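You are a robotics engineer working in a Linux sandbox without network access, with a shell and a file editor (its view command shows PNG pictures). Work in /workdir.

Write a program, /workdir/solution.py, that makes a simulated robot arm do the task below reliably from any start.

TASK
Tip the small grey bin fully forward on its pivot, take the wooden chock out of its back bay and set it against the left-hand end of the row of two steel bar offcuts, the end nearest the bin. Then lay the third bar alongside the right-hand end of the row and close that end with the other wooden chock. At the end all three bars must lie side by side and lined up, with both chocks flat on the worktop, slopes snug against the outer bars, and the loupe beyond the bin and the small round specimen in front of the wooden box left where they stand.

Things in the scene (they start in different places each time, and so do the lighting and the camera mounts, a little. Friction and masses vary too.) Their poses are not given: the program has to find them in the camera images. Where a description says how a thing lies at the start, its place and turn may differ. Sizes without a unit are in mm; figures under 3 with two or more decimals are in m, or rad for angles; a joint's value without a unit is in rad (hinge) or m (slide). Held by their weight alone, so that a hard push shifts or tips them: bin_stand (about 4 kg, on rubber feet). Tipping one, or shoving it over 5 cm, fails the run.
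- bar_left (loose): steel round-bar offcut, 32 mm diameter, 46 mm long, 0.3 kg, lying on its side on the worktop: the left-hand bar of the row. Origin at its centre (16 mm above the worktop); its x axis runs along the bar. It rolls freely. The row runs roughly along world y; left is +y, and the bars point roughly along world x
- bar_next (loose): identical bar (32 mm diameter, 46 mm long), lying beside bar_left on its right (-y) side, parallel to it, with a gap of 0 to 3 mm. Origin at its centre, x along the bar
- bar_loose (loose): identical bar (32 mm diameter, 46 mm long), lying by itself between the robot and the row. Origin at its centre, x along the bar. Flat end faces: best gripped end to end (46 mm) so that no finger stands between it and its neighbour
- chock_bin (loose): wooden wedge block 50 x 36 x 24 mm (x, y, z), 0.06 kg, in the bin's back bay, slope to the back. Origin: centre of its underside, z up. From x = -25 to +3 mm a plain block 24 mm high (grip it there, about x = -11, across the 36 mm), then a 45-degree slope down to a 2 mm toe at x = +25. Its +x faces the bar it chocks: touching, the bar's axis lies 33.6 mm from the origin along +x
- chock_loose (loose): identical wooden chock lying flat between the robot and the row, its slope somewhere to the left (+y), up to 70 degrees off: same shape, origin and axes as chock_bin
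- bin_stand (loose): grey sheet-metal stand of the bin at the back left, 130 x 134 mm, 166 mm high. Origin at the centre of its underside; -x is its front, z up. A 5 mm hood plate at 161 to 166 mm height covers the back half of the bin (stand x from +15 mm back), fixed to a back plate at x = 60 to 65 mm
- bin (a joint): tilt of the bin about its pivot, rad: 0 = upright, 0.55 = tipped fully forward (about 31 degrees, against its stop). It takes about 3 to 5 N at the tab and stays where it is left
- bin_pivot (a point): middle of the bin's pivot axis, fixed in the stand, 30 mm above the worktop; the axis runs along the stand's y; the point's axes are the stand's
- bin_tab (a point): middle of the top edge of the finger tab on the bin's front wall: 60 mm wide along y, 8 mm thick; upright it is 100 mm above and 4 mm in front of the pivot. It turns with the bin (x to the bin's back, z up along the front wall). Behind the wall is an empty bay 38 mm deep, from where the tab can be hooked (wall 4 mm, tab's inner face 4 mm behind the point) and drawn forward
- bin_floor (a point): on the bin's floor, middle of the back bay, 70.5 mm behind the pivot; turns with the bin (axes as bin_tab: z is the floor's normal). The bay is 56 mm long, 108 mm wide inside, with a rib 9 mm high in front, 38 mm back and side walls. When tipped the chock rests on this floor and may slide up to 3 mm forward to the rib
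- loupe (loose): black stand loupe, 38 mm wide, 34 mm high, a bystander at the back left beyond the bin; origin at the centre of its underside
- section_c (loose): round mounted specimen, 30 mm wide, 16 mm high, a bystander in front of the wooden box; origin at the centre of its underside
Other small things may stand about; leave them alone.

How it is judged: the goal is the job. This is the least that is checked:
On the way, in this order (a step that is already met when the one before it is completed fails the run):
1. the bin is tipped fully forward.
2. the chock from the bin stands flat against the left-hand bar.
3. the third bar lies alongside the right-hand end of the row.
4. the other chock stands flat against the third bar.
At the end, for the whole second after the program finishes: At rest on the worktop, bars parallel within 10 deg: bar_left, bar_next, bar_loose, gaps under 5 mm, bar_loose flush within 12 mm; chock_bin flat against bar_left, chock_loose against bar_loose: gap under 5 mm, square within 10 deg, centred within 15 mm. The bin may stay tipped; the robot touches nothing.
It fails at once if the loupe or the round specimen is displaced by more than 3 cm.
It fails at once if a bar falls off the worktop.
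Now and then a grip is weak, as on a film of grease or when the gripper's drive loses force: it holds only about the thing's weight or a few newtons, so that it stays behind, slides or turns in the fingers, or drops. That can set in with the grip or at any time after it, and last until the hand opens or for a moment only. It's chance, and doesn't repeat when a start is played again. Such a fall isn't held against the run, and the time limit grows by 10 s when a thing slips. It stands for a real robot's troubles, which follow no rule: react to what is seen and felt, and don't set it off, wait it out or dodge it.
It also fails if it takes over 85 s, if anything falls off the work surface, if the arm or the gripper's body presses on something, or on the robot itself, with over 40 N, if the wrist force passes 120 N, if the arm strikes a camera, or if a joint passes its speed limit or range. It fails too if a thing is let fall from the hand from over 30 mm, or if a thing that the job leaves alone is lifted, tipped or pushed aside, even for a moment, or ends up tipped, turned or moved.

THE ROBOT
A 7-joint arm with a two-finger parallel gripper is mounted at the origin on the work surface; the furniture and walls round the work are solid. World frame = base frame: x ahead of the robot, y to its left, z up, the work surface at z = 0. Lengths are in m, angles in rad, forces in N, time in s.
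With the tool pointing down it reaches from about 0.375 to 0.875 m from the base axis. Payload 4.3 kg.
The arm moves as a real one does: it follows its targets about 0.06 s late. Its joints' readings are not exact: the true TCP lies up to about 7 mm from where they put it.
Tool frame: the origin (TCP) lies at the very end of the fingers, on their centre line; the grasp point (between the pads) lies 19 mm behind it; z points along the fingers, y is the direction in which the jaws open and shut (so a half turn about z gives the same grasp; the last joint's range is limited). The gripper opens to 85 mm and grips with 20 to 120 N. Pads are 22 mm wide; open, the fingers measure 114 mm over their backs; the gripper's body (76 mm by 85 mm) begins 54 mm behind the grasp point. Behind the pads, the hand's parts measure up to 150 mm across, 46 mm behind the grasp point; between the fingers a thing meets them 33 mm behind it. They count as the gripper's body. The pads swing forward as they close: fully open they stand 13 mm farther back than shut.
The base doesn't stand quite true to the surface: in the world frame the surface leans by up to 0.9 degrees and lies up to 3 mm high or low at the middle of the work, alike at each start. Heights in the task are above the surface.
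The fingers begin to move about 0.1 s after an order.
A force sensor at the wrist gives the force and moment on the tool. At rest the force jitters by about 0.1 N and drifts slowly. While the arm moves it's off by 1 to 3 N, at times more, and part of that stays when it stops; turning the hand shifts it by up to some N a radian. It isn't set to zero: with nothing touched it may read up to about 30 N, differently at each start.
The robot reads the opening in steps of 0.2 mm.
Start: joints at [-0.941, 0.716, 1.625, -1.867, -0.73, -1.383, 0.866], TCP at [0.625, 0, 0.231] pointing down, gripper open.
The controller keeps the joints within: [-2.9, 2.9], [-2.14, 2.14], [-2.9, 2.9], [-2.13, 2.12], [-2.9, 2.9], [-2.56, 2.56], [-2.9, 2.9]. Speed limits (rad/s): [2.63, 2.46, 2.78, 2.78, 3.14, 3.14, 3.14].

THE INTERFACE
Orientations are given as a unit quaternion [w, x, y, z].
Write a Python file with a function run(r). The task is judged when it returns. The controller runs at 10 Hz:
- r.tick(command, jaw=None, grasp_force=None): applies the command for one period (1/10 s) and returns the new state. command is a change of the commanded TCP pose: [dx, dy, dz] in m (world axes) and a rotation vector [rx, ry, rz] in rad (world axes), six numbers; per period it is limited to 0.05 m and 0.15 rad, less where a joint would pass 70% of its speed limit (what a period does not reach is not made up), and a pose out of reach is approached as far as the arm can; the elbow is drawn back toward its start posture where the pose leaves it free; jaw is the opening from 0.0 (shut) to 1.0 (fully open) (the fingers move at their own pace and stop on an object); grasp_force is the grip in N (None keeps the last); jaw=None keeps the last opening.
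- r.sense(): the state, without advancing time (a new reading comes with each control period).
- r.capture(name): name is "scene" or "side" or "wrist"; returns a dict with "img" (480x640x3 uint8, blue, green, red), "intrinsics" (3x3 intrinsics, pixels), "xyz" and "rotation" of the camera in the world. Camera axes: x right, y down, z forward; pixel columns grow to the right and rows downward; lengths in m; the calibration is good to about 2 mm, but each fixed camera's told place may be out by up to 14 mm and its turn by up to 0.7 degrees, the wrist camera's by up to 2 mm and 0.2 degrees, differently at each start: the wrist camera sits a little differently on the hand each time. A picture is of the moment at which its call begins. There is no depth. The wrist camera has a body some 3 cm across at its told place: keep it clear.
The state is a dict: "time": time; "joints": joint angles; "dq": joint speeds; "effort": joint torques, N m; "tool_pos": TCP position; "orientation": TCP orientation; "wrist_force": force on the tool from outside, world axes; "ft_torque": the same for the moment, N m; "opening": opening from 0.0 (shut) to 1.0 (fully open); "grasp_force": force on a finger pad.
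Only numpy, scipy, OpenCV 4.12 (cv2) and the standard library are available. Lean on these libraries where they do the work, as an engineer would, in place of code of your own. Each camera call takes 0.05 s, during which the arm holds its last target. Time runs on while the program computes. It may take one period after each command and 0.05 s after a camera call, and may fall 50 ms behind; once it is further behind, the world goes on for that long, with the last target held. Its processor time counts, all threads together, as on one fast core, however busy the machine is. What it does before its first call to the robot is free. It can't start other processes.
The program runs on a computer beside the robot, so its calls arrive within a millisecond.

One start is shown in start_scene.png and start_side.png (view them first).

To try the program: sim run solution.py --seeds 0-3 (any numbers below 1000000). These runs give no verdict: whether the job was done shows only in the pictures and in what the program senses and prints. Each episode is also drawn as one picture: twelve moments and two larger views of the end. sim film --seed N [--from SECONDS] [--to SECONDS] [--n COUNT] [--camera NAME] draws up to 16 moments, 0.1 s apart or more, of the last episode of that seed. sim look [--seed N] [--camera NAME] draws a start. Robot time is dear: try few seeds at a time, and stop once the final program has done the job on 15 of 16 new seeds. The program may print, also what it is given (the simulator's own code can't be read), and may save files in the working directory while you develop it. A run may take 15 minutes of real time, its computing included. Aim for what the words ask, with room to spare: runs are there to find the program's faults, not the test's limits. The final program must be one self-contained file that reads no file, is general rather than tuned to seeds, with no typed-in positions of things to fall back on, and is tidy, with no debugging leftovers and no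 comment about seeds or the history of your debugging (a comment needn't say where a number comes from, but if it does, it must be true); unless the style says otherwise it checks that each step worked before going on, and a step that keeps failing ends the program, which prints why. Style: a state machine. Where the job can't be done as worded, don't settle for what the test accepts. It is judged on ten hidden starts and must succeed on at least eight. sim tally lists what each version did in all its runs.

View /workdir/start_scene.png

View /workdir/start_side.png

```bash
cd /workdir; ls -la; sim --help; sim run --help; sim look --help; sim film --help; nproc; python3 -V; python3 -c "import scipy,numpy;print(scipy.__version__,numpy.__version__)"
```

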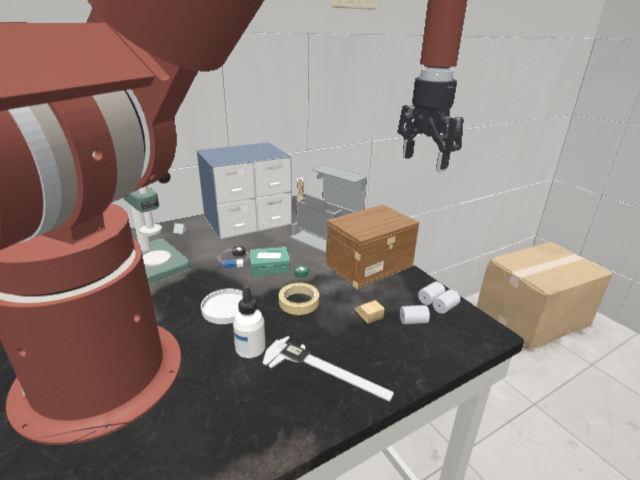

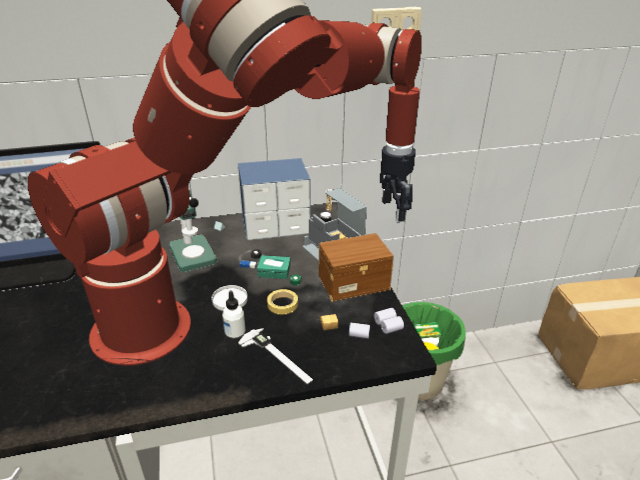

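```text
total 808
drwxr-xr-x  3 agent agent   4096 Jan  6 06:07 .
drwxr-xr-x 23 root  root    4096 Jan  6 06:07 ..
drwxr-xr-x  2 agent agent   4096 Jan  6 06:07 pics
-rw-r--r--  1 agent agent 386710 Jan  1  1970 start_scene.png
-rw-r--r--  1 agent agent 424270 Jan  1  1970 start_side.png
usage: sim [-h] {run,look,film,tally} ...

positional arguments:
  {run,look,film,tally}

options:
  -h, --help            show this help message and exit
usage: sim run [-h] [--seeds SEEDS] [--film] program

positional arguments:
  program

options:
  -h, --help     show this help message and exit
  --seeds SEEDS
  --film
usage: sim look [-h] [--seed SEED] [--camera CAMERA]

options:
  -h, --help       show this help message and exit
  --seed SEED
  --camera CAMERA
usage: sim film [-h] [--seed SEED] [--from START] [--to STOP] [--n N]
                [--camera CAMERA]

options:
  -h, --help       show this help message and exit
  --seed SEED
  --from START
  --to STOP
  --n N
  --camera CAMERA
4
Python 3.13.15
1.16.1 2.3.5
```

```bash
cd /workdir; for s in 0 1 2; do sim look --seed $s; done; sim look --seed 0 --camera wrist; ls -la pics; sim tally
```

```text
picture: /workdir/pics/look_1.png
picture: /workdir/pics/look_2.png
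picture: /workdir/pics/look_3.png
picture: /workdir/pics/look_4.png
total 1448
drwxr-xr-x 2 agent agent   4096 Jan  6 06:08 .
drwxr-xr-x 3 agent agent   4096 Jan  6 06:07 ..
-rw-r--r-- 1 agent agent 373073 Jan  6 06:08 look_1.png
-rw-r--r-- 1 agent agent 382756 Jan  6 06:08 look_2.png
-rw-r--r-- 1 agent agent 386213 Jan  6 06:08 look_3.png
-rw-r--r-- 1 agent agent 320755 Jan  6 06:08 look_4.png
no runs yet
```

View /workdir/pics/look_1.png

View /workdir/pics/look_2.png

View /workdir/pics/look_3.png

View /workdir/pics/look_4.png

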